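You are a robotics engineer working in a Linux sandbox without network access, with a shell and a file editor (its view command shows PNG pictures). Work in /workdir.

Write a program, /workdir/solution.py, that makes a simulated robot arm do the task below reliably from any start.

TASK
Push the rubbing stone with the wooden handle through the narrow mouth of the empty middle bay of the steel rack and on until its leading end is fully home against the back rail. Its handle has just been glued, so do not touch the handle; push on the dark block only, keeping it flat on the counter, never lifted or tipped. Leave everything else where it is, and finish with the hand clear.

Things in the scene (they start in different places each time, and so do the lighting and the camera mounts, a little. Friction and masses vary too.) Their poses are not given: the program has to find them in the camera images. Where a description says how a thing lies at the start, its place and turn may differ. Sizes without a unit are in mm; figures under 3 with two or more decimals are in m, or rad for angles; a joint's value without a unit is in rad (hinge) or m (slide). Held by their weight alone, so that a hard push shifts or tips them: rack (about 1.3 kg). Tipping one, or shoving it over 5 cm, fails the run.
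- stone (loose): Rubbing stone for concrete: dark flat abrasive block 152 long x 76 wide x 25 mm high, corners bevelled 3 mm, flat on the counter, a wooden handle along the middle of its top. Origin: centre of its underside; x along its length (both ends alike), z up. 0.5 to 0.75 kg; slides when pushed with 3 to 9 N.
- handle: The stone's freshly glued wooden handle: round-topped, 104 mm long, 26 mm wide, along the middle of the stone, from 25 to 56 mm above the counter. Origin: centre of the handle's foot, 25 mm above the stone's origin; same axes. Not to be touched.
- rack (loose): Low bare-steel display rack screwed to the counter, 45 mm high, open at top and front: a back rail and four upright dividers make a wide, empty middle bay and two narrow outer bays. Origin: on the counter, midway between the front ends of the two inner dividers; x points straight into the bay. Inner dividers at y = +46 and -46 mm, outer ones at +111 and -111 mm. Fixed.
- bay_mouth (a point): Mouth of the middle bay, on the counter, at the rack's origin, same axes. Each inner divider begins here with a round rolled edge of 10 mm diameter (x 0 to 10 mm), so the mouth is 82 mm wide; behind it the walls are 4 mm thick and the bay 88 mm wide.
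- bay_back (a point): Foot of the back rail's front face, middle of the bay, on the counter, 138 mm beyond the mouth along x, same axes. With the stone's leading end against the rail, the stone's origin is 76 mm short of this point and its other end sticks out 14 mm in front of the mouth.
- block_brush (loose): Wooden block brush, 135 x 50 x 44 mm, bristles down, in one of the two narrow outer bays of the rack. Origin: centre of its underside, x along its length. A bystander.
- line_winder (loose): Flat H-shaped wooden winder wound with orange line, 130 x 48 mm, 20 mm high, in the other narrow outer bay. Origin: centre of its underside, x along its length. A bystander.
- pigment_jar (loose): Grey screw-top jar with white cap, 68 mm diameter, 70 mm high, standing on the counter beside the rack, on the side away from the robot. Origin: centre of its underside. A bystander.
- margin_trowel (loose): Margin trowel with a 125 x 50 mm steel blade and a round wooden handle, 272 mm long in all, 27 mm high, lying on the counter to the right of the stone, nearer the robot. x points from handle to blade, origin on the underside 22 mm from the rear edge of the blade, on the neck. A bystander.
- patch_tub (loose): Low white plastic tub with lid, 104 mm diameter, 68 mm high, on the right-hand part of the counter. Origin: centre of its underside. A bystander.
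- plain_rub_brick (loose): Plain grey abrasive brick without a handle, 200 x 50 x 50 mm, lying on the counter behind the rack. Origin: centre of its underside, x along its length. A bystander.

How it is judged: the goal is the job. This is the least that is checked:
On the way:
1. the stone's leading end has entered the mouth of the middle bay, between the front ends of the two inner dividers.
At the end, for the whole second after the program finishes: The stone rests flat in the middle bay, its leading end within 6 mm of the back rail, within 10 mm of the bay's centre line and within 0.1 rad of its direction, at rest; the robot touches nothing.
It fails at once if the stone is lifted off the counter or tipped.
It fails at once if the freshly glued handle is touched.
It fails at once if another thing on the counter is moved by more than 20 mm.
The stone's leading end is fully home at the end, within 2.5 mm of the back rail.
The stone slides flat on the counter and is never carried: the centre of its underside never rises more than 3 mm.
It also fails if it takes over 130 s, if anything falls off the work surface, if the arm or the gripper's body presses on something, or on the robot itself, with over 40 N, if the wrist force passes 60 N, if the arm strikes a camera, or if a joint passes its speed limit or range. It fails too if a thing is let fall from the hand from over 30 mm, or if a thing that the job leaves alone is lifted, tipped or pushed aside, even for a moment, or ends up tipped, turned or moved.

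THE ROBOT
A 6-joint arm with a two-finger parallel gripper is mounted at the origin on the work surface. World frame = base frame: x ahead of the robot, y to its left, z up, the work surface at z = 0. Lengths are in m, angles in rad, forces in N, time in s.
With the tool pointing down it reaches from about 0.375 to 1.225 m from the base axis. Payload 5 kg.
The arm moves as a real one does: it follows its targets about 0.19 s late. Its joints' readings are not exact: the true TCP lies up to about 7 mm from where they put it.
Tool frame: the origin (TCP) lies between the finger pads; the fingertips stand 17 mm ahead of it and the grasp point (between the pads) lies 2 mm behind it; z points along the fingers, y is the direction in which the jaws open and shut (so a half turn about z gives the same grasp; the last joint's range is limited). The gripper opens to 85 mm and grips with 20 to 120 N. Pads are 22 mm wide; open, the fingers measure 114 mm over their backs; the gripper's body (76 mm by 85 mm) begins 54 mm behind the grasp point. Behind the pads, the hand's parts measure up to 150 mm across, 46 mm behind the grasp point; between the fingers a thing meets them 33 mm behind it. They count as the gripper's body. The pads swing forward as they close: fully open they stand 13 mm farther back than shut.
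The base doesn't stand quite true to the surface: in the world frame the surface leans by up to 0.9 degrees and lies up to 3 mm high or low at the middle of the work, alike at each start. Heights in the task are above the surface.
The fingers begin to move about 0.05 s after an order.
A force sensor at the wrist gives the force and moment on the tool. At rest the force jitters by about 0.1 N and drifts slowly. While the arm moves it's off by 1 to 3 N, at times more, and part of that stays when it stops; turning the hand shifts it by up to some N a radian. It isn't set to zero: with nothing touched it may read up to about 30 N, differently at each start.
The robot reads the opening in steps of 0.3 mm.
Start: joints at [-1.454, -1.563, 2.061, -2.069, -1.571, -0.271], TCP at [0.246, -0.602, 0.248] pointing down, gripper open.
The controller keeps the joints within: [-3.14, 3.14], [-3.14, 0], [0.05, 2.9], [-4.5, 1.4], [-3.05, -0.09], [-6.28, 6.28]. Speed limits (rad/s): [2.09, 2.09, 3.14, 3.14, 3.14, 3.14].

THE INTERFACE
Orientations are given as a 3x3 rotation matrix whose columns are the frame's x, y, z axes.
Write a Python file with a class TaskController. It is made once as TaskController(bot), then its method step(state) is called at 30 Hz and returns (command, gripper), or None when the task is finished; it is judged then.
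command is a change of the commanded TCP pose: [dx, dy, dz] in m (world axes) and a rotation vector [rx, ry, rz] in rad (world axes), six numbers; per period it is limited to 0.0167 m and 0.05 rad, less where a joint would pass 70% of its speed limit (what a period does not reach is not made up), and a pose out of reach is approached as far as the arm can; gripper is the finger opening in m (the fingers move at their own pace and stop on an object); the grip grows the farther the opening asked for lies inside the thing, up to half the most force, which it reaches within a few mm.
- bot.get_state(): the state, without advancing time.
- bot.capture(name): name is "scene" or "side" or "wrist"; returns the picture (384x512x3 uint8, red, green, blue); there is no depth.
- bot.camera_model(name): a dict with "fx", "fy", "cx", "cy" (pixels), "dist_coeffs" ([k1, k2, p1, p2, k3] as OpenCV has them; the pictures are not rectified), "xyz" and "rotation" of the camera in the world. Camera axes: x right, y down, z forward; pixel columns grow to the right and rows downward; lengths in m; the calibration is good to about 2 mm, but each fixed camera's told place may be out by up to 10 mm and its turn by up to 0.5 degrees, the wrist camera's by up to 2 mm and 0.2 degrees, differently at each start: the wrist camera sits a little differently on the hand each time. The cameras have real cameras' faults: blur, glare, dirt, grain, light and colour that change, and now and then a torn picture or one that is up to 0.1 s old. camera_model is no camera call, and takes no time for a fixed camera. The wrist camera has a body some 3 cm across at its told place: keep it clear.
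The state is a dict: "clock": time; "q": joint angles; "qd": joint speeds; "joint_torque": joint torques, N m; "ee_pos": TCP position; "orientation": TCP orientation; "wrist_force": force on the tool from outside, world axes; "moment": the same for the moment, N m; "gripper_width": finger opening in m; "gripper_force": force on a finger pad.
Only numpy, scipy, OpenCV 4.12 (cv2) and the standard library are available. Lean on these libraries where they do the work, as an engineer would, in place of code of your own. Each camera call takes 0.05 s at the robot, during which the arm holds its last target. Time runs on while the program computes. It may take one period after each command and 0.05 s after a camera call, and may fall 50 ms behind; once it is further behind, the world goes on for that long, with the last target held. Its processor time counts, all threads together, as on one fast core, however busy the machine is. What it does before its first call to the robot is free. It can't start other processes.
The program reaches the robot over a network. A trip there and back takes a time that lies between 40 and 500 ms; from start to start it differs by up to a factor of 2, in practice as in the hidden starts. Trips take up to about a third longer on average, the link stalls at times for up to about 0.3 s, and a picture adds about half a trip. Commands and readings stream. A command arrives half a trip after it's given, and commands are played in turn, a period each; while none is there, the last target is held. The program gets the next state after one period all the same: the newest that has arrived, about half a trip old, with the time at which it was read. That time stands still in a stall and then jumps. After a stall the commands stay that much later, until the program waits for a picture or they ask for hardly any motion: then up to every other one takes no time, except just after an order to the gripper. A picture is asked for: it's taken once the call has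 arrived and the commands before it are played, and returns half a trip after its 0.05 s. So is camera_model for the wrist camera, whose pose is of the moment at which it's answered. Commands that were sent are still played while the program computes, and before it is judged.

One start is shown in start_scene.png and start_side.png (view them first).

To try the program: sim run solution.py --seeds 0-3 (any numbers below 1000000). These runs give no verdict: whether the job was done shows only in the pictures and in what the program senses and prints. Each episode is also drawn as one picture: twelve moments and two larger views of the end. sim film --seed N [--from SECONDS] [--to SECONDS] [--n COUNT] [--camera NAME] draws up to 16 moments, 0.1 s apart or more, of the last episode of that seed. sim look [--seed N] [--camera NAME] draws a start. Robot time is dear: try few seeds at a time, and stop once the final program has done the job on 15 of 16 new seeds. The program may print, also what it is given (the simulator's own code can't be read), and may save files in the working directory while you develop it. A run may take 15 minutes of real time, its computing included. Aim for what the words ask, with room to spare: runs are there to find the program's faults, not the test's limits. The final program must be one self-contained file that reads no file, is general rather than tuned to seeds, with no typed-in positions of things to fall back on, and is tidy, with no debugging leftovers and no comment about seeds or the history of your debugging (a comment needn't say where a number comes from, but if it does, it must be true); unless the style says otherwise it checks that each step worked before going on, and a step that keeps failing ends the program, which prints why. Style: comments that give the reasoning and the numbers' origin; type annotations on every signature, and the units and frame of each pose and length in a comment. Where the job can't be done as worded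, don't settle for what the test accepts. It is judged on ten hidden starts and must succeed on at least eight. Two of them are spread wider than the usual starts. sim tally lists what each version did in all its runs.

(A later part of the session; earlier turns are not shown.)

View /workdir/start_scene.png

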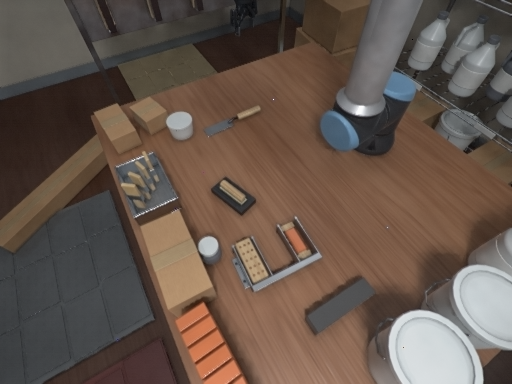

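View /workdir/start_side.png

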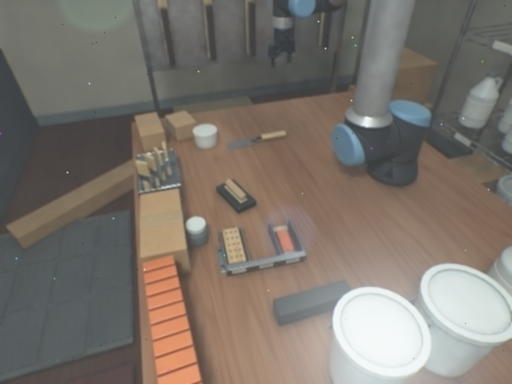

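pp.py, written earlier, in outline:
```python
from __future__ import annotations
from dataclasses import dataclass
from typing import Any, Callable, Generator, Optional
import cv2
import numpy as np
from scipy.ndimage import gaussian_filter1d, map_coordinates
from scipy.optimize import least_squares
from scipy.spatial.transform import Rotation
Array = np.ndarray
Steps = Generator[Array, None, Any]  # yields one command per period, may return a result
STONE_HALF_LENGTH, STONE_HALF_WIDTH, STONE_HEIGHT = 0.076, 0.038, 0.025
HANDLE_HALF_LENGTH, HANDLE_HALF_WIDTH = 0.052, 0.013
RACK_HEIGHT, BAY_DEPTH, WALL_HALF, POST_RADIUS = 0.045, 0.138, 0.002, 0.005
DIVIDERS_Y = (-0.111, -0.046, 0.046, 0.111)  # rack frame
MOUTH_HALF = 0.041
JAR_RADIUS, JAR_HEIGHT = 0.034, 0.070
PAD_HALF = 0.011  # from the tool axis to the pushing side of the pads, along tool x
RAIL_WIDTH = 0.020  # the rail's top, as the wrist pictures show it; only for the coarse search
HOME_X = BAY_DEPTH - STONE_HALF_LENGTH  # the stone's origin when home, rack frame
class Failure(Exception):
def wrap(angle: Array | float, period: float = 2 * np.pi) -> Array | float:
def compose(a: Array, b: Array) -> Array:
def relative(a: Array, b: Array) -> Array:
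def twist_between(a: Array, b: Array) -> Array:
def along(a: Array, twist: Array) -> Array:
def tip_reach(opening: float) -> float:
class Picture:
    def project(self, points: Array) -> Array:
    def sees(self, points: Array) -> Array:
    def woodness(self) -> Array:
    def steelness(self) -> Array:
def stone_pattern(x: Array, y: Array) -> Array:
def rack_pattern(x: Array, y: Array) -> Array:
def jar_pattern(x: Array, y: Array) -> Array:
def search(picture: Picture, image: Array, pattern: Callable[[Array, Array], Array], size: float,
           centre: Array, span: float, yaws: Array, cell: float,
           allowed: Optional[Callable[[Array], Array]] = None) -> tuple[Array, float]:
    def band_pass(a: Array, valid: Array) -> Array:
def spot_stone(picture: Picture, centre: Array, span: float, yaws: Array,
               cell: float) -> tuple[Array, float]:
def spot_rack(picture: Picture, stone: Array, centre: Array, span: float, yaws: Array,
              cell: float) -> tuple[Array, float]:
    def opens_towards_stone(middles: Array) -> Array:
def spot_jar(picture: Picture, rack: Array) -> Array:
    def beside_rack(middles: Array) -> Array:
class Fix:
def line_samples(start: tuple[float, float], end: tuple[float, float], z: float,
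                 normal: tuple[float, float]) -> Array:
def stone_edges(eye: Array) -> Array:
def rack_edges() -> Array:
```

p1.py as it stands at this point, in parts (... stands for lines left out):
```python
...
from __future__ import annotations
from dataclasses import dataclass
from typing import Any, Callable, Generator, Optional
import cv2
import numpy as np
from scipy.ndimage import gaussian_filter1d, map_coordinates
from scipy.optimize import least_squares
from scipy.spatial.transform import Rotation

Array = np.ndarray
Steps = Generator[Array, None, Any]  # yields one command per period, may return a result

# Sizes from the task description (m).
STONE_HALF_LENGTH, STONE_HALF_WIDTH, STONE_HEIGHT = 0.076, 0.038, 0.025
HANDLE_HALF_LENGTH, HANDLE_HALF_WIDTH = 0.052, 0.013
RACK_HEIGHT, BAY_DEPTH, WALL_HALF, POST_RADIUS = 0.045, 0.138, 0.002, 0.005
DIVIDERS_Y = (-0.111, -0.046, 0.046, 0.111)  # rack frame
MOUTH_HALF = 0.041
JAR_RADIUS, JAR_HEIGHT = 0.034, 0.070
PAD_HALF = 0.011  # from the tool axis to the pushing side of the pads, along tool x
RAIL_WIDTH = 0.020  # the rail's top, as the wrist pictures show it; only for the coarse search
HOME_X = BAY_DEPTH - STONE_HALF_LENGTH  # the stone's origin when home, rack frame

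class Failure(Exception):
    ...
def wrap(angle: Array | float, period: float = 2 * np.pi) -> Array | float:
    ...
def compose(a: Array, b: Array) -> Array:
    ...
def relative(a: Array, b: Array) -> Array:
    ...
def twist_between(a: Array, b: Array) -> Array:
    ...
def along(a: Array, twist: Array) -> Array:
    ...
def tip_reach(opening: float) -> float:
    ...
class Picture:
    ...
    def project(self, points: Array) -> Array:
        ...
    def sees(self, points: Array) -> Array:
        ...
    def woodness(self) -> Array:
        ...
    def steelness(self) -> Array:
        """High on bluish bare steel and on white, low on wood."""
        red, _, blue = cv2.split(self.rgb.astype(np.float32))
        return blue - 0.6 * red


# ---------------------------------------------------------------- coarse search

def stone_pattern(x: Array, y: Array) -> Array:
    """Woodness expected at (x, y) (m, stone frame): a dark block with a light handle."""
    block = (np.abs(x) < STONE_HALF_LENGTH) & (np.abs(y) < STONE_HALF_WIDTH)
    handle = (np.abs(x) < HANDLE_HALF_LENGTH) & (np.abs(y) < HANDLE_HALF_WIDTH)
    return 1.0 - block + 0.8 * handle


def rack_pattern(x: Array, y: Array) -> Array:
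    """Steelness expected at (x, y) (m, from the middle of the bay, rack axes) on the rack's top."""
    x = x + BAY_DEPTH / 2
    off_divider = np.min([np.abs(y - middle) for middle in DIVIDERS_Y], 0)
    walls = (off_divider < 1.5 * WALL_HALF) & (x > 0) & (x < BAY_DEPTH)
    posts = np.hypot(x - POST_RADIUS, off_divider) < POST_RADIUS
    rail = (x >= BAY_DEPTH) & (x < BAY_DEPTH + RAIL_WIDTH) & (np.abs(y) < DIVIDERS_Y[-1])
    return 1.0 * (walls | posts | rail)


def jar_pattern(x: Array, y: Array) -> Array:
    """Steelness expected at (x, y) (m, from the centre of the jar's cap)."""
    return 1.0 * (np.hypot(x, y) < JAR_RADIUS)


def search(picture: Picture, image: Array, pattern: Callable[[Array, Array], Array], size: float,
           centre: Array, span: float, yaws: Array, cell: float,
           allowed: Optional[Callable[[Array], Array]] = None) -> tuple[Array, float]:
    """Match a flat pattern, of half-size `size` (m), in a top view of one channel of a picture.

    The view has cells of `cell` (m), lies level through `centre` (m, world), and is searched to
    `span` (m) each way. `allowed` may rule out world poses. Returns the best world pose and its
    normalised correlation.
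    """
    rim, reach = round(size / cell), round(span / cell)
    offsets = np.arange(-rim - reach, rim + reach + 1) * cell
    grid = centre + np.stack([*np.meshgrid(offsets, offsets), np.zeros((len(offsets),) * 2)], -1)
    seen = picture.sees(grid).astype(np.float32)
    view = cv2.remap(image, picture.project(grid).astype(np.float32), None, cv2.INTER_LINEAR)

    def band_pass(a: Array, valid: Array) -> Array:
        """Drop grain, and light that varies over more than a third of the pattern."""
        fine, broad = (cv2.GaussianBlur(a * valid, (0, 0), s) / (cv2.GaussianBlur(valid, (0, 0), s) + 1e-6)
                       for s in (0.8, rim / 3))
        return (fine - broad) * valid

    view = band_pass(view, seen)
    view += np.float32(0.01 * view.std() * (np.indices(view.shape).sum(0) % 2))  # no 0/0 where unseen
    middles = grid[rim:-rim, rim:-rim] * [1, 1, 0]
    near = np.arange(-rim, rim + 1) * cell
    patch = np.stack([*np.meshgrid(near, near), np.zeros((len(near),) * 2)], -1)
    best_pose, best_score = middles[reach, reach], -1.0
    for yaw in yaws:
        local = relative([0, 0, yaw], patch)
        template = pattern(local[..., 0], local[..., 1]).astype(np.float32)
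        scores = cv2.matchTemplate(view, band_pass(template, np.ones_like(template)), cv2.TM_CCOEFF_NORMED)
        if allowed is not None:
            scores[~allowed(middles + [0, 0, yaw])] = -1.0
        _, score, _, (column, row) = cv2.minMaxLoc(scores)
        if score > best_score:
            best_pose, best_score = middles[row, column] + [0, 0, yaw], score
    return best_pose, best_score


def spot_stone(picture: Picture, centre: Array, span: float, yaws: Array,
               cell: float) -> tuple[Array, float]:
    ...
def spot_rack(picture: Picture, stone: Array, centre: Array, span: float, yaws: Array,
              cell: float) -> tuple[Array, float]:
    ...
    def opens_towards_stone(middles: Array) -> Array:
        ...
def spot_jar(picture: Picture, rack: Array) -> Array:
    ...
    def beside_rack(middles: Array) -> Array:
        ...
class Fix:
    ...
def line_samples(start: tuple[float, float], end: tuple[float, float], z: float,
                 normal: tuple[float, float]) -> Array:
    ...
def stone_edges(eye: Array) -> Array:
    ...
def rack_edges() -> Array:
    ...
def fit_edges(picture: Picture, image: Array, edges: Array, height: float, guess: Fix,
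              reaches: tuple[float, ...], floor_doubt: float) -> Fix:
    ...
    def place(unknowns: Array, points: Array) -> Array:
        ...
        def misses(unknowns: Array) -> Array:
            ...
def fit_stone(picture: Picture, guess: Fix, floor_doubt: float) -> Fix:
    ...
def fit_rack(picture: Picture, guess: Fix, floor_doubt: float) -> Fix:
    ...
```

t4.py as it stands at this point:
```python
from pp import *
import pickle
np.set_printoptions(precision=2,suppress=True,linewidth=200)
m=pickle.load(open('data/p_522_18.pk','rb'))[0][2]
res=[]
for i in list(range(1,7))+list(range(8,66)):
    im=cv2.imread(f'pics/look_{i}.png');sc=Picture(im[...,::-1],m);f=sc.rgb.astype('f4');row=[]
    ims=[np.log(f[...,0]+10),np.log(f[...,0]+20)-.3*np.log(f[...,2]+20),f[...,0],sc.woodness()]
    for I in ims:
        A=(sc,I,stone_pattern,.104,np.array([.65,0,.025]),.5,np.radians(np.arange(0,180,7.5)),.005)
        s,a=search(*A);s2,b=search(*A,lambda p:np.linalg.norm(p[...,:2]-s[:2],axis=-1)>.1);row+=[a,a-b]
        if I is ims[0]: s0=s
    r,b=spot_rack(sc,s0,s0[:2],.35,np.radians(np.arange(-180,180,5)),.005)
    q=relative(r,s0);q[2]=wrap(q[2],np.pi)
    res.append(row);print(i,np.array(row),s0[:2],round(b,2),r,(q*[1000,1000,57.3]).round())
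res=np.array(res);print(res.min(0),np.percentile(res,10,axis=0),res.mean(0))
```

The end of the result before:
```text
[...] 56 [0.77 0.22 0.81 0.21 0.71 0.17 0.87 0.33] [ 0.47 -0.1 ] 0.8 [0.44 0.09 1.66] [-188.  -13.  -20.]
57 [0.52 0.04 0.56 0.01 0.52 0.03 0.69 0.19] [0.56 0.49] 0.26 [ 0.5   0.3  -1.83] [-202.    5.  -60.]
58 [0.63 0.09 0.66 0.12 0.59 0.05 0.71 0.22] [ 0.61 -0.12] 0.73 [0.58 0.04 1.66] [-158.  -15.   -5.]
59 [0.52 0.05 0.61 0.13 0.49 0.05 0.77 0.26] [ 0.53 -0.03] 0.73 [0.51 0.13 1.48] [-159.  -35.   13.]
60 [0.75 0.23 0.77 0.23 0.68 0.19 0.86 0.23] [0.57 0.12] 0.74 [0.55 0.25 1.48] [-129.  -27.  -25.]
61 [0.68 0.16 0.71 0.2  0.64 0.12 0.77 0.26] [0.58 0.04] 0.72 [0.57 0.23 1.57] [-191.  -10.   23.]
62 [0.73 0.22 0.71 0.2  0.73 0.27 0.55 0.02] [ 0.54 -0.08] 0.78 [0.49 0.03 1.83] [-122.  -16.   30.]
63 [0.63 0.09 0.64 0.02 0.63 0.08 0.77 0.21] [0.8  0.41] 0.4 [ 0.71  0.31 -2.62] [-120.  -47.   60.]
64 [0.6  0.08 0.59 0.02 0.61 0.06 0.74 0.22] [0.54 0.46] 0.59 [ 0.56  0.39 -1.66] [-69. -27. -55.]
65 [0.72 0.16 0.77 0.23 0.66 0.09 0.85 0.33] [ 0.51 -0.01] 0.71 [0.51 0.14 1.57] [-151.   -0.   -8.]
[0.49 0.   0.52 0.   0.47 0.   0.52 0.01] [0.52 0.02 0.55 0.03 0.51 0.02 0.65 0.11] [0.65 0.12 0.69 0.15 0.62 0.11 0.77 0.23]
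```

```bash
cd /workdir; cat > t5.py <<'E'
from pp import *
I=[];W=[]
for i in (9,18,22,46,52,62):
    im=cv2.imread(f'pics/look_{i}.png')[100:340,130:400];I.append(im);w=Picture(im[...,::-1],{}).woodness()
    W.append(cv2.cvtColor(cv2.normalize(w,None,0,255,32).astype('u1'),8))
cv2.imwrite('m.png',cv2.resize(np.vstack([np.hstack(I),np.hstack(W)]),None,fx=1.25,fy=1.25))
E
python3 t5.py
```

View /workdir/m.png

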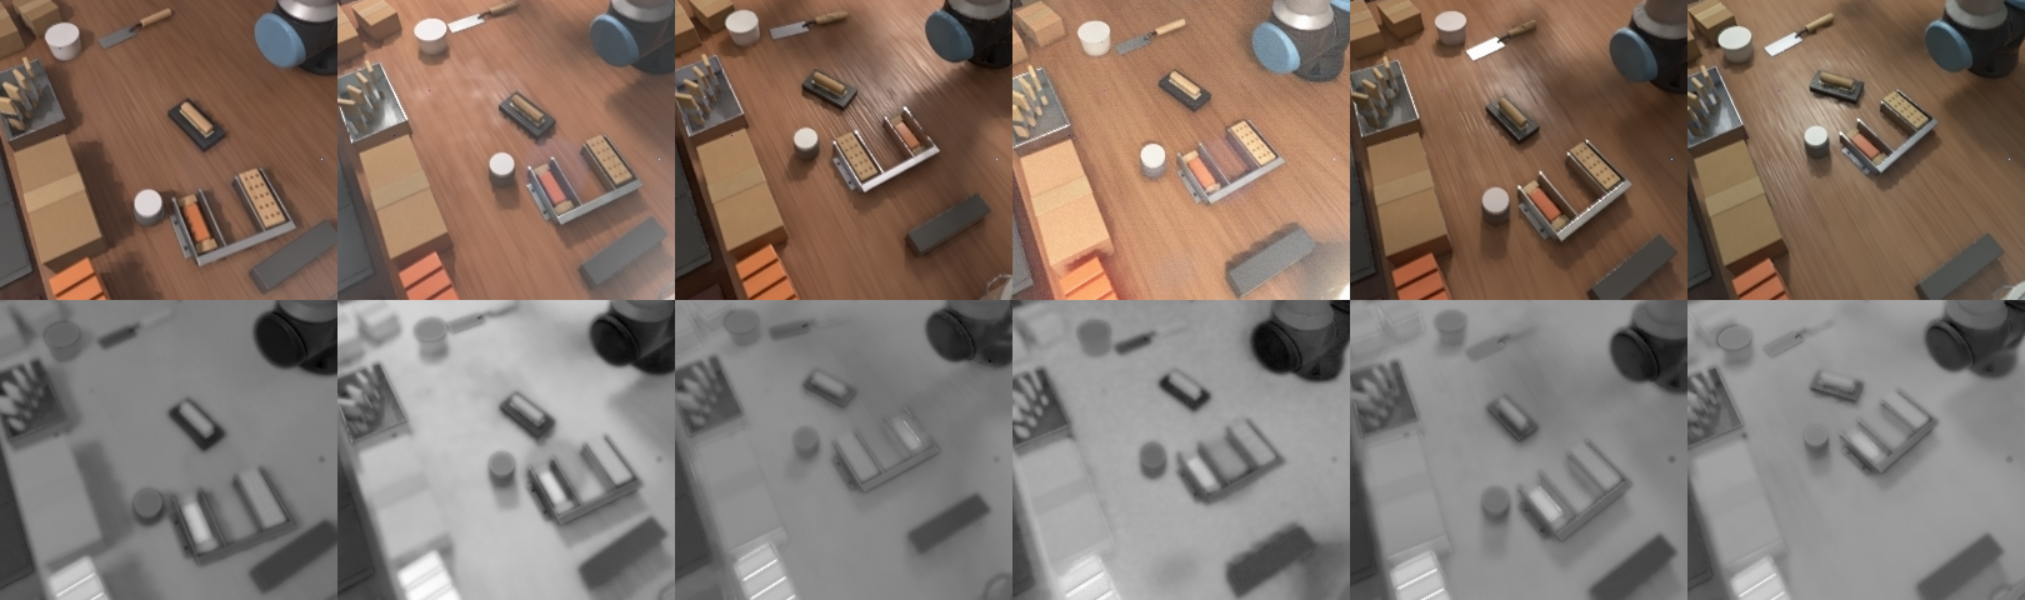

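```bash
cd /workdir; python3 - <<'E'
s=open('p1.py').read()
a=s.index('def stone_pattern');b=s.index('def rack_pattern')
s=s[:a]+'''def stone_pattern(x: Array, y: Array, slant: Array) -> Array:
    """Woodness expected at (x, y) (m, stone frame) in the plane of the block's top.

    What stands above or below that plane shifts by `slant` (m per m of height) in an oblique view.
    """
    def box(half_x: float, half_y: float, height: float) -> Array:
        """Where a box shows that reaches `height` (m) up or down from the plane."""
        return np.any([(np.abs(x - h * slant[0]) < half_x) & (np.abs(y - h * slant[1]) < half_y)
                       for h in np.linspace(0, height, 4)], 0)

    return 1.0 * (~box(STONE_HALF_LENGTH, STONE_HALF_WIDTH, -STONE_HEIGHT)
                  | box(HANDLE_HALF_LENGTH, HANDLE_HALF_WIDTH, HANDLE_SHOULDER))


'''+s[b:]
s=s.replace('def rack_pattern(x: Array, y: Array)','def rack_pattern(x: Array, y: Array, _slant: Array)').replace('def jar_pattern(x: Array, y: Array)','def jar_pattern(x: Array, y: Array, _slant: Array)')
s=s.replace('''pattern: Callable[[Array, Array], Array], size: float,
           centre''','''pattern: Callable[[Array, Array, Array], Array],
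           size: float, centre''')
s=s.replace('''        template = pattern(local[..., 0], local[..., 1]).astype(np.float32)
''','''        slant = relative([0, 0, yaw], sight / -sight[2])
        template = pattern(local[..., 0], local[..., 1], slant).astype(np.float32)
''').replace('''    best_pose, best_score = middles[reach''','''    sight = centre - picture.model["xyz"]
    best_pose, best_score = middles[reach''')
s=s.replace('''HANDLE_HALF_WIDTH = 0.052, 0.013
''','''HANDLE_HALF_WIDTH = 0.052, 0.013
HANDLE_SHOULDER = 0.024  # above the block: the handle's 31 mm less half of its round top
''')
s=s.replace('''    """Match a flat pattern''','''    """Match a pattern''')
open('p1.py','w').write(s)
E
cat p1.py p2.py > pp.py; cat > t4.py <<'E'
from pp import *
import pickle
np.set_printoptions(precision=2,suppress=True,linewidth=200)
m=pickle.load(open('data/p_522_18.pk','rb'))[0][2]
res=[];Q=[]
for i in list(range(1,7))+list(range(8,66)):
    im=cv2.imread(f'pics/look_{i}.png');sc=Picture(im[...,::-1],m);f=sc.rgb.astype('f4');row=[]
    ims=[sc.woodness(),np.log(f[...,0]+20)-.5*np.log(f[...,2]+20)]
    for I in ims:
        A=(sc,I,stone_pattern,.104,np.array([.65,0,.025]),.5,np.radians(np.arange(0,180,7.5)),.005)
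        s,a=search(*A);s2,b=search(*A,lambda p:np.linalg.norm(p[...,:2]-s[:2],axis=-1)>.1);row+=[a,a-b]
        if I is ims[0]: s0=s
    r,b=spot_rack(sc,s0,s0[:2],.35,np.radians(np.arange(-180,180,5)),.005)
    q=relative(r,s0);q[2]=wrap(q[2],np.pi);j=spot_jar(sc,r);Q.append((r,j,q))
    res.append(row+[b]);print(i,np.array(row),s0[:2],round(b,2),r,(q*[1000,1000,57.3]).round(),(j*1000).round())
res=np.array(res);print(res.min(0),np.percentile(res,10,axis=0),res.mean(0));pickle.dump(Q,open('Q.pk','wb'))
E
python3 t4.py
```

```text
1 [0.89 0.29 0.86 0.26] [0.57 0.05] 0.74 [0.51 0.24 1.83] [-195.   -2.   -8.] [ -24. -184.]
2 [0.92 0.32 0.93 0.26] [ 0.51 -0.06] 0.74 [0.55 0.1  1.4 ] [-157.   16.  -28.] [   6. -174.]
3 [0.91 0.33 0.91 0.28] [ 0.51 -0.07] 0.67 [0.49 0.12 1.66] [-197.   -2.  -20.] [  -7. -172.]
4 [0.92 0.35 0.92 0.33] [ 0.61 -0.1 ] 0.76 [0.62 0.08 1.66] [-180.   22.  -20.] [ -30. -162.]
5 [0.9  0.31 0.9  0.31] [ 0.5 -0.1] 0.69 [0.52 0.11 1.4 ] [-202.  -17.  -28.] [  -2. -175.]
6 [0.89 0.33 0.88 0.3 ] [ 0.53 -0.12] 0.77 [0.55 0.02 1.57] [-141.   20.  -15.] [ -32. -168.]
8 [0.88 0.28 0.87 0.25] [0.52 0.01] 0.72 [0.58 0.15 1.31] [-150.   24.   15.] [   2. -178.]
9 [0.86 0.27 0.84 0.27] [0.47 0.07] 0.53 [0.52 0.26 1.48] [-190.   38.   20.] [  -5. -177.]
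10 [0.9  0.36 0.87 0.28] [0.59 0.1 ] 0.71 [0.55 0.23 1.75] [-142.  -19.   -3.] [  -7. -177.]
11 [0.84 0.32 0.82 0.23] [ 0.42 -0.04] 0.58 [0.44 0.15 1.4 ] [-189.   -5.   18.] [ -27. -171.]
12 [0.86 0.27 0.84 0.2 ] [ 0.45 -0.18] 0.68 [ 0.48 -0.02  1.48] [-164.   25.  -10.] [   3. -172.]
13 [0.83 0.29 0.85 0.36] [ 0.43 -0.2 ] 0.75 [ 0.5  -0.03  1.4 ] [-181.   37.  -28.] [ -12. -165.]
14 [0.89 0.27 0.87 0.25] [ 0.53 -0.04] 0.74 [0.54 0.13 1.4 ] [-166.  -21.  -20.] [  10. -173.]
15 [0.91 0.29 0.91 0.25] [ 0.56 -0.08] 0.76 [0.53 0.09 1.57] [-166.  -25.   -8.] [   0. -172.]
16 [0.87 0.29 0.88 0.34] [ 0.52 -0.01] 0.68 [0.5  0.16 1.75] [-169.    6.   13.] [  -9. -169.]
17 [0.93 0.4  0.91 0.41] [ 0.51 -0.1 ] 0.66 [0.52 0.07 1.31] [-171.  -33.   -8.] [ -18. -179.]
18 [0.8  0.2  0.77 0.2 ] [0.47 0.04] 0.63 [0.44 0.2  1.48] [-158.  -40.   28.] [ -17. -178.]
19 [0.93 0.33 0.92 0.25] [ 0.59 -0.01] 0.72 [0.58 0.16 1.66] [-172.    1.  -20.] [  -3. -172.]
20 [0.86 0.23 0.86 0.22] [ 0.47 -0.03] 0.73 [0.49 0.1  1.4 ] [-134.   -0.    3.] [  -2. -175.]
21 [0.91 0.24 0.91 0.26] [0.51 0.07] 0.63 [0.55 0.25 1.4 ] [-182.   12.    3.] [ -14. -173.]
22 [0.81 0.26 0.73 0.22] [ 0.52 -0.09] 0.81 [0.48 0.09 1.57] [-181.  -40.   30.] [ -24. -184.]
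23 [0.94 0.32 0.93 0.3 ] [ 0.46 -0.14] 0.61 [0.51 0.01 1.4 ] [-165.   30.  -20.] [ -19. -170.]
24 [0.79 0.13 0.85 0.22] [ 0.53 -0.18] 0.68 [ 0.55 -0.03  1.66] [-149.   34.   18.] [ -15. -171.]
25 [0.86 0.2  0.86 0.22] [ 0.54 -0.04] 0.76 [0.52 0.13 1.66] [-167.    1.   33.] [  -7. -168.]
26 [0.93 0.31 0.93 0.28] [ 0.47 -0.14] 0.74 [0.48 0.03 1.57] [-166.   10.  -23.] [ -24. -176.]
27 [0.83 0.23 0.82 0.25] [ 0.51 -0.14] 0.68 [0.5  0.05 1.48] [-190.  -28.   20.] [   7. -176.]
28 [0.87 0.26 0.86 0.27] [ 0.58 -0.14] 0.81 [0.56 0.01 1.57] [-146.  -25.   15.] [ -16. -180.]
29 [0.85 0.18 0.91 0.31] [ 0.47 -0.06] 0.67 [0.5  0.07 1.48] [-128.   13.  -18.] [  -9. -169.]
30 [0.89 0.29 0.89 0.31] [0.49 0.06] 0.68 [0.52 0.26 1.4 ] [-204.   -7.   25.] [ -13. -177.]
31 [0.9  0.29 0.91 0.29] [ 0.55 -0.17] 0.72 [0.53 0.01 1.48] [-174.  -31.  -10.] [  -5. -173.]
32 [0.88 0.22 0.84 0.19] [ 0.58 -0.04] 0.74 [0.56 0.16 1.83] [-197.   30.    8.] [ -26. -175.]
33 [0.91 0.35 0.9  0.34] [ 0.57 -0.06] 0.73 [0.53 0.1  1.66] [-159.  -25.   -5.] [  -0. -185.]
34 [0.87 0.31 0.88 0.25] [ 0.44 -0.03] 0.75 [0.48 0.13 1.57] [-156.   40.    8.] [ -28. -180.]
35 [0.82 0.24 0.8  0.24] [ 0.45 -0.09] 0.68 [0.46 0.07 1.48] [-151.   -4.   -3.] [ -21. -170.]
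36 [0.85 0.22 0.85 0.2 ] [ 0.52 -0.12] 0.73 [0.53 0.06 1.57] [-176.   15.   23.] [ -20. -180.]
37 [0.83 0.29 0.83 0.25] [ 0.64 -0.2 ] 0.78 [ 0.56 -0.01  1.83] [-197.  -27.   23.] [  -9. -172.]
38 [0.87 0.27 0.89 0.32] [ 0.56 -0.14] 0.74 [0.56 0.01 1.57] [-146.   -0.   23.] [  -8. -180.]
39 [0.88 0.31 0.88 0.23] [0.51 0.02] 0.74 [0.48 0.19 1.75] [-174.    2.  -25.] [  -3. -178.]
40 [0.88 0.31 0.89 0.32] [ 0.56 -0.01] 0.61 [0.52 0.13 1.66] [-145.  -32.    3.] [ -20. -179.]
41 [0.93 0.3  0.93 0.29] [ 0.55 -0.01] 0.77 [0.58 0.16 1.57] [-166.   25.  -15.] [   4. -168.]
42 [0.9  0.31 0.89 0.26] [ 0.46 -0.07] 0.64 [0.51 0.08 1.4 ] [-155.   32.  -13.] [  -2. -171.]
43 [0.93 0.28 0.92 0.26] [ 0.53 -0.1 ] 0.76 [0.51 0.1  1.66] [-203.   -6.  -28.] [   5. -177.]
44 [0.83 0.21 0.8  0.22] [ 0.46 -0.12] 0.73 [0.49 0.09 1.66] [-203.   44.   18.] [ -43. -169.]
45 [0.9  0.31 0.9  0.29] [ 0.61 -0.11] 0.74 [0.56 0.04 1.75] [-159.  -26.  -10.] [  11. -168.]
46 [0.84 0.25 0.84 0.22] [ 0.47 -0.06] 0.72 [0.48 0.13 1.57] [-186.   10.   23.] [  -4. -176.]
47 [0.83 0.24 0.84 0.23] [ 0.55 -0.16] 0.72 [0.54 0.   1.66] [-161.   10.   10.] [  13. -174.]
48 [0.85 0.3  0.86 0.24] [ 0.46 -0.07] 0.64 [0.48 0.08 1.31] [-160.  -15.    0.] [ -17. -183.]
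49 [0.87 0.27 0.89 0.29] [0.47 0.01] 0.65 [0.48 0.15 1.4 ] [-136.  -16.   25.] [   6. -170.]
50 [0.82 0.17 0.87 0.19] [ 0.55 -0.12] 0.75 [0.56 0.03 1.66] [-145.   19.    3.] [   6. -165.]
51 [0.9  0.26 0.94 0.3 ] [ 0.62 -0.01] 0.71 [0.58 0.14 1.57] [-151.  -40.   30.] [ -12. -168.]
52 [0.81 0.24 0.73 0.16] [0.54 0.01] 0.78 [0.52 0.2  1.75] [-183.    9.    5.] [   4. -184.]
53 [0.87 0.32 0.85 0.24] [ 0.49 -0.08] 0.7 [0.5  0.08 1.48] [-161.  -10.   13.] [ -22. -167.]
54 [0.87 0.23 0.84 0.25] [ 0.49 -0.03] 0.74 [0.49 0.16 1.4 ] [-185.  -30.    3.] [  -1. -179.]
55 [0.87 0.27 0.88 0.21] [ 0.59 -0.07] 0.73 [0.57 0.13 1.75] [-199.    7.   13.] [   5. -180.]
56 [0.92 0.37 0.91 0.32] [ 0.47 -0.11] 0.8 [0.44 0.09 1.66] [-203.   -6.  -20.] [   4. -185.]
57 [0.84 0.28 0.82 0.21] [0.53 0.07] 0.69 [0.56 0.24 1.4 ] [-170.    4.   33.] [  -2. -171.]
58 [0.87 0.26 0.86 0.25] [ 0.61 -0.12] 0.73 [0.58 0.04 1.66] [-163.  -15.   -5.] [ -19. -171.]
59 [0.84 0.29 0.83 0.25] [ 0.53 -0.04] 0.73 [0.51 0.13 1.48] [-164.  -30.   13.] [ -13. -174.]
60 [0.92 0.31 0.92 0.3 ] [0.56 0.1 ] 0.74 [0.55 0.25 1.48] [-145.  -19.  -25.] [   3. -176.]
61 [0.92 0.32 0.92 0.31] [0.58 0.03] 0.72 [0.57 0.23 1.57] [-196.  -10.   23.] [ -28. -172.]
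62 [0.79 0.18 0.69 0.06] [ 0.53 -0.1 ] 0.78 [0.49 0.03 1.83] [-138.   -1.   30.] [ -21. -172.]
63 [0.85 0.18 0.88 0.25] [ 0.44 -0.01] 0.74 [0.46 0.17 1.66] [-174.   31.   25.] [   8. -181.]
64 [0.88 0.29 0.86 0.27] [ 0.51 -0.06] 0.78 [0.55 0.1  1.48] [-155.   31.   20.] [ -13. -170.]
65 [0.92 0.3  0.92 0.28] [ 0.51 -0.01] 0.71 [0.51 0.14 1.57] [-156.   -0.   -8.] [ -12. -172.]
[0.79 0.13 0.69 0.06 0.53] [0.82 0.21 0.82 0.2  0.64] [0.87 0.28 0.87 0.26 0.71]
```

```bash
cd /workdir; cat > p3.py <<'E'


# ---------------------------------------------------------------- the robot

PERIOD = 1 / 30
LOOK_HEIGHT = 0.20  # TCP height (m) from which the whole stone or rack fits above the fingers
HOVER_HEIGHT = 0.11  # TCP height (m) that clears the handle and the 70 mm jar
TIP_HEIGHT = 0.010  # fingertips above the counter: 15 mm of pad on the block, none near the handle
RELEASE = 0.002  # backed off after each stroke, so that the pads cannot drag the stone up or down
TRAVEL_SPEED, TURN_SPEED = 0.35, 1.2  # peaks (m/s, rad/s), under the limits of a command
MAX_SLIDING_FORCE = 9.0  # from the task description
GOOD_SUPPORT = 0.6  # a fit that has slipped off its edges scores near zero
TIME_FOR_LAST_PUSH = 50.0  # of the 130 s allowed, with a slow link
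TIME_LIMIT = 130.0


def tool_rotation(yaw: float) -> Array:
    """World rotation of the tool pointing down, with its x axis at this yaw (rad)."""
    return Rotation.from_euler("xz", [np.pi, yaw]).as_matrix()


class TaskController:
    """Runs the job as one generator, which yields a command each period."""

    def __init__(self, bot: Any) -> None:
        self.bot = bot
        self.state = bot.get_state()
        rotation = self.state["orientation"]
        # The commanded hand: world x, y (m), yaw (rad, never wrapped) and TCP height (m).
        self.hand = np.insert(self.state["ee_pos"], 2, np.arctan2(rotation[1, 0], rotation[0, 0]))
        self.mount = (np.zeros(3), np.eye(3))  # wrist camera's position (m) and rotation, tool frame
        self.wrist_model: dict[str, Any] = {}
        self.force_zero = self.state["wrist_force"]  # world, with nothing touched
        self.pad_gap: Optional[float] = None  # apparent gap (m) to the stone when touching it
        self.sliding_force = MAX_SLIDING_FORCE
        self.job = self.run()

    def step(self, state: dict[str, Any]) -> Optional[tuple[Array, float]]:
        """The next change of TCP pose (m, rad; world axes) and finger opening (m), or None."""
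        self.state = state
        command = next(self.job, None)
        return None if command is None else (command, OPENING)

    def report(self, text: str) -> None:
        """Print a line of progress."""
        print(f"{self.state['clock']:6.1f} s  {text}")

    # ------------------------------------------------------------ moving

    def command(self, hand: Array) -> Array:
        """The command that makes `hand` (as self.hand) the commanded pose."""
        dx, dy, turn, dz = hand - self.hand
        self.hand = hand
        return np.array([dx, dy, dz, 0.0, 0.0, turn])

    def load(self) -> Array:
        """Force (N) with which the hand pushes: ahead, to its left, and up."""
        fx, fy, fz = self.force_zero - self.state["wrist_force"]
        return np.r_[relative([0, 0, self.hand[2]], [fx, fy, 0])[:2], fz]

    def follow(self, path: Callable[[float], Array], duration: float, limit: float = np.inf) -> Steps:
        """Ease along path(0..1) of hand poses; return False if the force passed `limit` (N)."""
        count = max(int(np.ceil(duration / PERIOD)), 1)
        for u in np.arange(1, count + 1) / count:
            if np.linalg.norm(self.load()) > limit:
                return False
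            yield self.command(path(u * u * (3 - 2 * u)))
        return True

    def move(self, pose: Array, height: float, speed: float = TRAVEL_SPEED, limit: float = np.inf) -> Steps:
        """Straight to a world pose and TCP height (m), at a peak `speed` (m/s); as follow."""
        start, change = self.hand, np.r_[pose, height] - self.hand
        distance = np.linalg.norm(change[[0, 1, 3]])
        # Easing peaks at 1.5 times its mean speed; the last term keeps to 1 m/s^2.
        duration = max(1.5 * distance / speed, 1.5 * abs(change[2]) / TURN_SPEED, np.sqrt(6 * distance))
        return (yield from self.follow(lambda u: start + u * change, duration, limit))

    def back_off(self, distance: float) -> Steps:
        """Draw the hand straight back by `distance` (m)."""
        yield from self.move(compose(self.hand[:3], [-distance, 0, 0]), self.hand[3])

    def leave(self) -> Steps:
        """Back off before rising, so that the pads cannot rub the stone upwards."""
        if self.hand[3] < HOVER_HEIGHT:
            yield from self.back_off(STANDOFF)
            yield from self.move(self.hand[:3], HOVER_HEIGHT)

    def pose_error(self) -> Array:
        """Commanded less reported TCP pose: position (m) and rotation vector (rad), world axes."""
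        turn = Rotation.from_matrix(tool_rotation(self.hand[2]) @ self.state["orientation"].T)
        return np.r_[self.hand[[0, 1, 3]] - self.state["ee_pos"], turn.as_rotvec()]

    def settle(self) -> Steps:
        """Wait until the readings show the hand at its target; return the loads (N) seen meanwhile."""
        loads = []
        for _ in range(3):
            for _ in range(60):  # 2 s: the longest trip, a stall and the arm's lag fit twice
                yield np.zeros(6)
                loads.append(self.load())
                error = self.pose_error()
                if np.linalg.norm(error[:3]) < 0.0002 and np.linalg.norm(error[3:]) < 0.001:
                    return np.array(loads)
            for _ in range(15):  # motion that a period did not reach is lost, so send it again
                yield error / 15
        raise Failure("the hand does not reach its target")

    # ------------------------------------------------------------ looking

    def wrist_picture(self) -> Steps:
        """A wrist picture with the hand at rest and touching nothing; also zeroes the force."""
        yield from self.settle()
        rgb = self.bot.capture("wrist")
        self.state = self.bot.get_state()
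        self.force_zero = self.state["wrist_force"]
        position, rotation = self.state["ee_pos"], self.state["orientation"]
        model = dict(self.wrist_model, xyz=position + rotation @ self.mount[0], rotation=rotation @ self.mount[1])
        DUMP.append((rgb, model, (position, rotation), self.state["gripper_width"]))  #DBG
        return Picture(rgb, model, (position, rotation), self.state["gripper_width"])

    def measure(self, what: str, fit: Callable[[Picture], Fix]) -> Steps:
        """Fit a thing in a wrist picture, again if that was spoilt; return the Fix and Picture."""
        for _ in range(3):
            picture = yield from self.wrist_picture()
            fix = fit(picture)
            FITS.append((len(DUMP) - 1, what, fix.pose, fix.floor, fix.support))  #DBG
            if fix.support > GOOD_SUPPORT:
                return fix, picture
        raise Failure(f"the wrist camera cannot make out the {what}")

    def find_roughly(self) -> tuple[Array, Array, Array]:
        """World poses of stone and rack, and the jar's centre (m, rack frame), from a fixed camera."""
        for name in ("scene", "scene", "side"):
            picture = Picture(self.bot.capture(name), self.bot.camera_model(name))
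            # Searched: the arm's reach in front of it, then all round the stone.
            stone, stone_score = spot_stone(picture, np.array([0.65, 0.0]), 0.5,
                                            np.radians(np.arange(0, 180, 7.5)), 0.005)
            rack, rack_score = spot_rack(picture, stone, stone[:2], 0.38,
                                         np.radians(np.arange(-180, 180, 5)), 0.005)
            if stone_score > 0.68 and rack_score > 0.45:  # between what the things and clutter score
                stone[2] = rack[2] + wrap(stone[2] - rack[2], np.pi)  # x towards the rack
                return stone, rack, spot_jar(picture, rack)
        raise Failure("the fixed cameras do not show the stone and the rack")

    def survey_rack(self, rough: Array, stone: Array) -> Steps:
        """The rack's Fix from above, given rough world poses of it and of the stone."""
        def fit(picture: Picture) -> Fix:
            pose, _ = spot_rack(picture, stone, compose(rough, [BAY_DEPTH / 2, 0, 0])[:2], 0.03,
                                rough[2] + np.radians(np.arange(-9, 9.1, 1.5)), 0.002)
            return fit_rack(picture, Fix(pose, 0.0), 0.01)

        # The view lies 0 to 0.135 m ahead of the TCP, and some 0.05 m more behind it.
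        yield from self.move(compose(rough, [0.025, 0, 0]), LOOK_HEIGHT)
        return (yield from self.measure("rack", fit))[0]

    def survey_stone(self, rough: Array, rack: Fix) -> Steps:
        """The stone's Fix from above, given its rough world pose.

        The hand is turned and as high as for the rack, so errors of the mount and of the joints
        are alike in both and drop out of their difference.
        """
        def fit(picture: Picture) -> Fix:
            pose, _ = spot_stone(picture, rough[:2], 0.04, rough[2] + np.radians(np.arange(-20, 20.1, 2.5)), 0.002)
            return fit_stone(picture, Fix(pose, 0.0), 0.01)

        yield from self.move(compose(np.r_[rough[:2], rack.pose[2]], [-0.045, 0, 0]), LOOK_HEIGHT)
        return (yield from self.measure("stone", fit))[0]

    # ------------------------------------------------------------ pushing

    def push_height(self, stone: Fix) -> float:
        """World TCP height (m) for pushing the stone."""
        return stone.floor + TIP_HEIGHT + tip_reach(OPENING)

    def engage(self, push: Push, stone: Fix, rack: Fix) -> Steps:
        """Bring the fingers down beside the face; return stone and rack as seen from there."""
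        spot = compose(stone.pose, push.face.contact(push.offset, STANDOFF))
        yield from self.move(spot, HOVER_HEIGHT)
        yield from self.settle()
        self.force_zero = self.state["wrist_force"]
        if not (yield from self.move(spot, self.push_height(stone), 0.09, limit=8.0)):
            yield from self.move(spot, HOVER_HEIGHT)
            raise Failure(f"something is in the way at the stone's {push.face.name}")
        near, _ = yield from self.measure("stone", lambda picture: fit_stone(picture, stone, 0.003))
        # The stone has not moved, so its seeming shift is this view's error, and the rack's too.
        shift = (near.pose - stone.pose) * [1, 1, 0]
        print("   shift", (near.pose - stone.pose) * 1000, (near.floor - stone.floor) * 1000, near.support)  #DBG
        return near, Fix(rack.pose + shift, rack.floor + near.floor - stone.floor)

    def stroke(self, push: Push, stone: Fix, twist: Array, speed: float) -> Steps:
        """Push the stone by a twist (stone frame) at a mean `speed` (m/s), let go, and look.

        Returns its new Fix, the picture, and whether it slid without meeting anything.
        """
        contact = push.face.contact(push.offset, self.pad_gap or 0.0)
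        height = self.push_height(stone)
        # The sensor is off by up to 3 N in motion; more than that over the sliding force is a jam.
        limit = 1.2 * self.sliding_force + 4.0
        yield from self.move(compose(stone.pose, contact), height, 0.025)
        free = yield from self.follow(lambda u: np.r_[compose(along(stone.pose, u * twist), contact), height],
                                      max(push.face.travel(twist) / speed, 0.4), limit)
        farthest = self.hand[:3]
        yield from self.back_off(RELEASE if free else STANDOFF)
        loads = yield from self.settle()
        expected = Fix(compose(farthest, relative(contact, np.zeros(3))), stone.floor)
        moved, picture = yield from self.measure("stone", lambda picture: fit_stone(picture, expected, 0.001))
        print("   stroke", twist * 1000, "miss", relative(expected.pose, moved.pose) * 1000, "floor", round(moved.floor * 1000, 1), round(moved.support, 2), "F", loads[:8].mean(0), loads.max(0), free, self.state["clock"])  #DBG
        if free and push.face.travel(relative(stone.pose, moved.pose)) > 0.002:
            touch = relative(compose(moved.pose, push.face.contact(push.offset)), farthest)
            self.pad_gap = float(np.clip(-touch[0], -0.004, 0.004))
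            self.sliding_force = float(np.clip(loads[:, 0].max(), 3.0, MAX_SLIDING_FORCE))
        return moved, picture, free

    def push_side(self, push: Push, stone: Fix, rack: Fix) -> Steps:
        """Carry out a push on a long side; return the stone's last Fix."""
        stone, rack = yield from self.engage(push, stone, rack)
        for count in range(5):
            twist = twist_between(relative(rack.pose, stone.pose), push.goal)
            travel = push.face.travel(twist)
            if travel < 0.0007:
                break
            # The first stroke stops well short, to leave the next one something to correct with.
            share = min(0.6 if count == 0 else 1.0, 0.045 / travel)
            stone, _, free = yield from self.stroke(push, stone, within_grip(push, share * twist), 0.03)
            if not free or share == 1.0:
                break
        yield from self.leave()
        return stone

    def push_home(self, push: Push, stone: Fix, rack: Fix) -> Steps:
        """Push on the rear end until the stone is home; return its last Fix and whether it is."""
        stone, rack = yield from self.engage(push, stone, rack)
        short_of_home = HOME_X - 0.003
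        for _ in range(12):
            here = relative(rack.pose, stone.pose)
            print("   here", here * 1000)  #DBG
            if here[0] < ENTRY_X - 0.003:  # on the way to the mouth
                twist, speed = twist_between(here, push.goal), 0.03
                twist /= np.ceil(twist[0] / 0.040)
            elif here[0] < ENTRY_X + 0.012:  # through the mouth, slowly
                if not will_enter(here):
                    break
                twist, speed = twist_between(here, [ENTRY_X + 0.028, 0, 0]), 0.015
            elif here[0] < short_of_home - 0.002:  # along the bay
                remaining = short_of_home - here[0]
                twist = twist_between(here, [here[0] + remaining / np.ceil(remaining / 0.045), 0, 0])
                speed = 0.025
            else:
                return (yield from self.seat(stone, rack)), True
            stone, picture, free = yield from self.stroke(push, stone, within_grip(push, twist), speed)
            rack = self.refit_rack(picture, rack)
            if not free:
                break
        yield from self.leave()
        return stone, False

    def refit_rack(self, picture: Picture, rack: Fix) -> Fix:
        """The rack afresh if this low picture shows its mouth, as it does near the end."""
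        posts = compose(rack.pose, [(0, y, 0) for y in DIVIDERS_Y[1:3]]) * [1, 1, 0] + [0, 0, rack.floor + RACK_HEIGHT]
        if not picture.sees(posts).all():
            return rack
        fix = fit_rack(picture, rack, 0.003)
        FITS.append((len(DUMP) - 1, "rack", fix.pose, fix.floor, fix.support))  #DBG
        print("   rack refit", relative(rack.pose, fix.pose) * 1000, fix.floor * 1000, rack.floor * 1000, fix.support)  #DBG
        return fix if fix.support > GOOD_SUPPORT else rack

    def seat(self, stone: Fix, rack: Fix) -> Steps:
        """Creep the last millimetres until the rail is felt; return the stone's Fix."""
        # The force is known some 0.7 s late, so at 1 mm/s the rack is nudged by under 1 mm.
        creep = 0.001 * PERIOD
        for _ in range(3):
            gap = HOME_X - relative(rack.pose, stone.pose)[0]
            contact = REAR.contact(0.0, self.pad_gap or 0.0)
            start, height = compose(stone.pose, contact), self.push_height(stone)
            yield from self.move(start, height, 0.025)
            felt = False
            log = []  #DBG
            for distance in np.arange(0, gap + 0.0015, creep):
                yield self.command(np.r_[compose(start, [distance, 0, 0]), height])
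                log.append((relative(start, self.state["ee_pos"])[0] * 1000, self.load()[0]))  #DBG
                felt = self.load()[0] > 1.2 * self.sliding_force + 2.0
                if felt:
                    break
            yield from self.back_off(RELEASE)
            loads = yield from self.settle()
            print("   gap", gap * 1000, felt, distance * 1000, " ".join(f"{a:.1f}:{b:.1f}" for a, b in log[::6]), loads[::3, 0])  #DBG
            expected = Fix(compose(stone.pose, [gap, 0, 0]), stone.floor)
            stone, picture = yield from self.measure("stone", lambda picture: fit_stone(picture, expected, 0.001))
            rack = self.refit_rack(picture, rack)
            x, y, yaw = relative(rack.pose, stone.pose)
            self.report(f"{1000 * (HOME_X - x):.1f} mm from the rail, {1000 * y:.1f} mm and {yaw:.3f} rad off "
                        f"the centre line; rail {'felt' if felt else 'not felt'}")
            if HOME_X - x < 0.0012:  # half of the 2.5 mm allowed
                return stone
        raise Failure("the stone does not go fully home")

    # ------------------------------------------------------------ the job

    def do_job(self) -> Steps:
        """Look, then push and look again until the stone is home."""
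        # The mount is rigid, so it is asked for once; that saves a trip with each picture.
        self.wrist_model = self.bot.camera_model("wrist")
        position, rotation = self.state["ee_pos"], self.state["orientation"]
        self.mount = (rotation.T @ (self.wrist_model["xyz"] - position), rotation.T @ self.wrist_model["rotation"])

        rough_stone, rough_rack, jar = self.find_roughly()
        rack = yield from self.survey_rack(rough_rack, rough_stone)
        rough_stone = compose(rack.pose, relative(rough_rack, rough_stone))
        planner = Planner(rack.pose, jar)
        while self.state["clock"] < TIME_LIMIT - TIME_FOR_LAST_PUSH:
            stone = yield from self.survey_stone(rough_stone, rack)
            here = relative(rack.pose, stone.pose)
            push = planner.next_push(here)
            self.report(f"stone at {1000 * here[0]:.1f}, {1000 * here[1]:.1f} mm, {here[2]:.3f} rad from the "
                        f"mouth; pushing its {push.face.name}")
            print("   goal", push.goal * 1000, push.offset, "floors", stone.floor * 1000, rack.floor * 1000, rack.pose, stone.support, rack.support)  #DBG
            if push.face is REAR:
                stone, home = yield from self.push_home(push, stone, rack)
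                if home:
                    return
            else:
                stone = yield from self.push_side(push, stone, rack)
            rough_stone = stone.pose
        raise Failure("the stone is not lined up with the bay in time")

    def run(self) -> Steps:
        """The job, which ends with the hand clear whether or not it worked."""
        try:
            yield from self.do_job()
            self.report("the stone is home")
        except Failure as failure:
            self.report(f"giving up: {failure}")
        yield from self.leave()
        for _ in range(15):  # the arm's lag
            yield np.zeros(6)
        pickle.dump((DUMP, FITS), open(f"data/r_{int(FITS[0][2][0] * 1000)}_{int(FITS[0][2][1] * 1000)}.pk", "wb"))  #DBG
        print("dump", f"r_{int(FITS[0][2][0] * 1000)}_{int(FITS[0][2][1] * 1000)}")  #DBG
import pickle; DUMP = []; FITS = []; np.set_printoptions(precision=1, suppress=True, linewidth=200)  #DBG
E
cat p1.py p2.py p3.py > dev.py; cat > t6.py <<'E'
from dev import *
import collections
np.set_printoptions(precision=3)
Q=pickle.load(open('Q.pk','rb'));rng=np.random.default_rng(0)
W=[(np.array([rng.uniform(.42,.64),rng.uniform(-.05,.28),1.57+rng.uniform(-.35,.35)]),np.array([rng.uniform(-.035,.01),-.172]),np.array([rng.uniform(-.22,-.115),rng.uniform(-.06,.06),rng.uniform(-.7,.7)])) for i in range(200)]
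for S in (Q,W):
  C=collections.Counter()
  for r,j,q in S:
    P=Planner(r,j);seq=[];q0=q
    try:
      for k in range(5):
        p=P.next_push(q);seq.append(p.face.name[:2]);q=p.goal+rng.normal(size=3)*[.001,.0007,.006]
        if p.face is REAR:break
    except Failure: seq.append('FAIL')
    C[len(seq) if seq[-1]=='re' else 'fail']+=1
    if seq[-1]!='re' or len(seq)>3: print(r,q0,compose(r,q0),seq,q)
  print(C)
E
python3 t6.py; sim run dev.py --seeds 0
```

```text
Counter({2: 50, 1: 9, 3: 5})
[0.423 0.109 1.348] [-0.126  0.055  0.145] [ 0.341 -0.001  1.493] ['ri', 'ri', 'ri', 'ri', 'ri'] [-0.125  0.091  0.016]
[0.483 0.203 1.232] [-0.193  0.044 -0.249] [0.377 0.036 0.984] ['ri', 'ri', 'ri', 'ri', 'ri'] [-0.193  0.092  0.004]
[0.453 0.062 1.229] [-0.186  0.041  0.647] [ 0.352 -0.1    1.876] ['ri', 'ri', 'ri', 'FAIL'] [-0.215  0.103  0.   ]
Counter({2: 139, 3: 30, 1: 28, 'fail': 3})
seed 0: ran (58.66 s, 0.53 s of it while the program computed)
  peaks (forces smoothed over 0.04 s; joint_speed as a share of its limit): {'wrist_N': 4.79, 'joint_speed': 0.39}
  printed:
       9.3 s  stone at -149.8, 29.5 mm, 0.230 rad from the mouth; pushing its left side
       goal [-142.8   -0.    -0. ] 0.007843634701238932 floors 0.3302879275074895 6.226371579373627 [0.6 0.1 1.3] 1.0 0.9484536082474226
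       shift [-1.4  0.1  0.5] 0.6250711365047256 0.6481481481481481
       stroke [   2.1  -18.1 -138.4] miss [-0.1  2.4  9.4] floor 1.3 0.83 F [ 2.7 -0.2 -2.4] [3.1 0.4 0.1] True 18.025
       stroke [   1.6  -14.4 -101.7] miss [-0.5  0.3 10.5] floor 1.3 0.74 F [ 1.8 -0.1  1.2] [2.5 0.4 1.6] True 20.2333
      25.0 s  stone at -143.8, -0.5 mm, 0.009 rad from the mouth; pushing its rear end
       goal [-84.   0.   0.] 0.0 floors 0.06518944287283585 6.226371579373627 [0.6 0.1 1.3] 1.0 0.9484536082474226
       shift [ 0.2  0.  -2.2] -0.6548286084596053 0.9259259259259259
       here [-143.8   -0.5    7.3]
       stroke [29.9  0.1 -3.7] miss [ 0.1 -0.3  1.4] floor -0.2 1.0 F [ 2.5 -0.1 -3.1] [3.  0.3 0.1] True 33.275
       here [-113.8   -0.5    5.1]
       stroke [29.8  0.4 -5.1] miss [-0.1 -0.4  0.9] floor -0.1 1.0 F [ 1.9  0.  -0.3] [2.3 0.7 0.5] True 36.0
       here [-84.1  -0.4   0.9]
       stroke [28.1  0.3 -0.9] miss [ 0.7 -0.5 -0.1] floor 0.3 1.0 F [ 2.5  0.4 -1.6] [ 2.8  0.8 -1.3] True 39.5833
       here [-55.3  -0.5  -0.1]
       stroke [38.1  0.5  0.1] miss [-0.3 -0.  -1. ] floor 1.1 0.98 F [ 2.9 -0.2 -2. ] [3.2 0.1 0.2] True 42.7667
       here [-17.4  -0.   -1. ]
       stroke [38.2  0.1  1. ] miss [-0.6 -0.8 -3.3] floor 1.8 0.97 F [ 2.7 -0.2 -2.1] [3.1 0.4 0.1] True 45.9083
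       rack refit [ 0.6  0.1 -2.2] 5.144560941933579 5.571542970914021 0.75
       here [19.6 -0.9 -1.1]
       stroke [39.4  0.9  1.1] miss [ 0.8 -0.8  0.4] floor 2.4 0.94 F [ 2.1  0.2 -2.2] [ 2.8  0.5 -0.2] True 49.0583
       rack refit [0.8 0.1 3.3] 5.384419320461902 5.144560941933579 0.9019607843137255
       here [59.  -1.1 -2.9]
       gap 2.97868929717153 False 4.466666666666667 -2.0:-0.1 -2.0:-0.0 -1.5:0.0 -0.4:1.7 0.1:1.5 0.3:1.5 0.5:1.5 0.6:1.5 0.9:3.1 0.9:4.7 1.1:4.6 1.3:4.4 1.5:4.6 1.7:4.6 2.0:4.7 2.2:4.9 2.3:4.9 2.5:4.8 2.7:4.9 3.0:4.7 3.1:4.6 3.2:4.7 3.5:4.8 [ 4.8  4.9  4.8  4.9  1.1 -0.2 -0. ]
       rack refit [ 3.3 -0.  -0.7] 5.460070707050881 5.384419320461902 0.9038461538461539
      55.3 s  1.2 mm from the rail, -1.4 mm and -0.002 rad off the centre line; rail not felt
      55.3 s  the stone is home
    dump r_593_148
seed 0 drawn, picture: /workdir/pics/film_5_0.png
1 run
```

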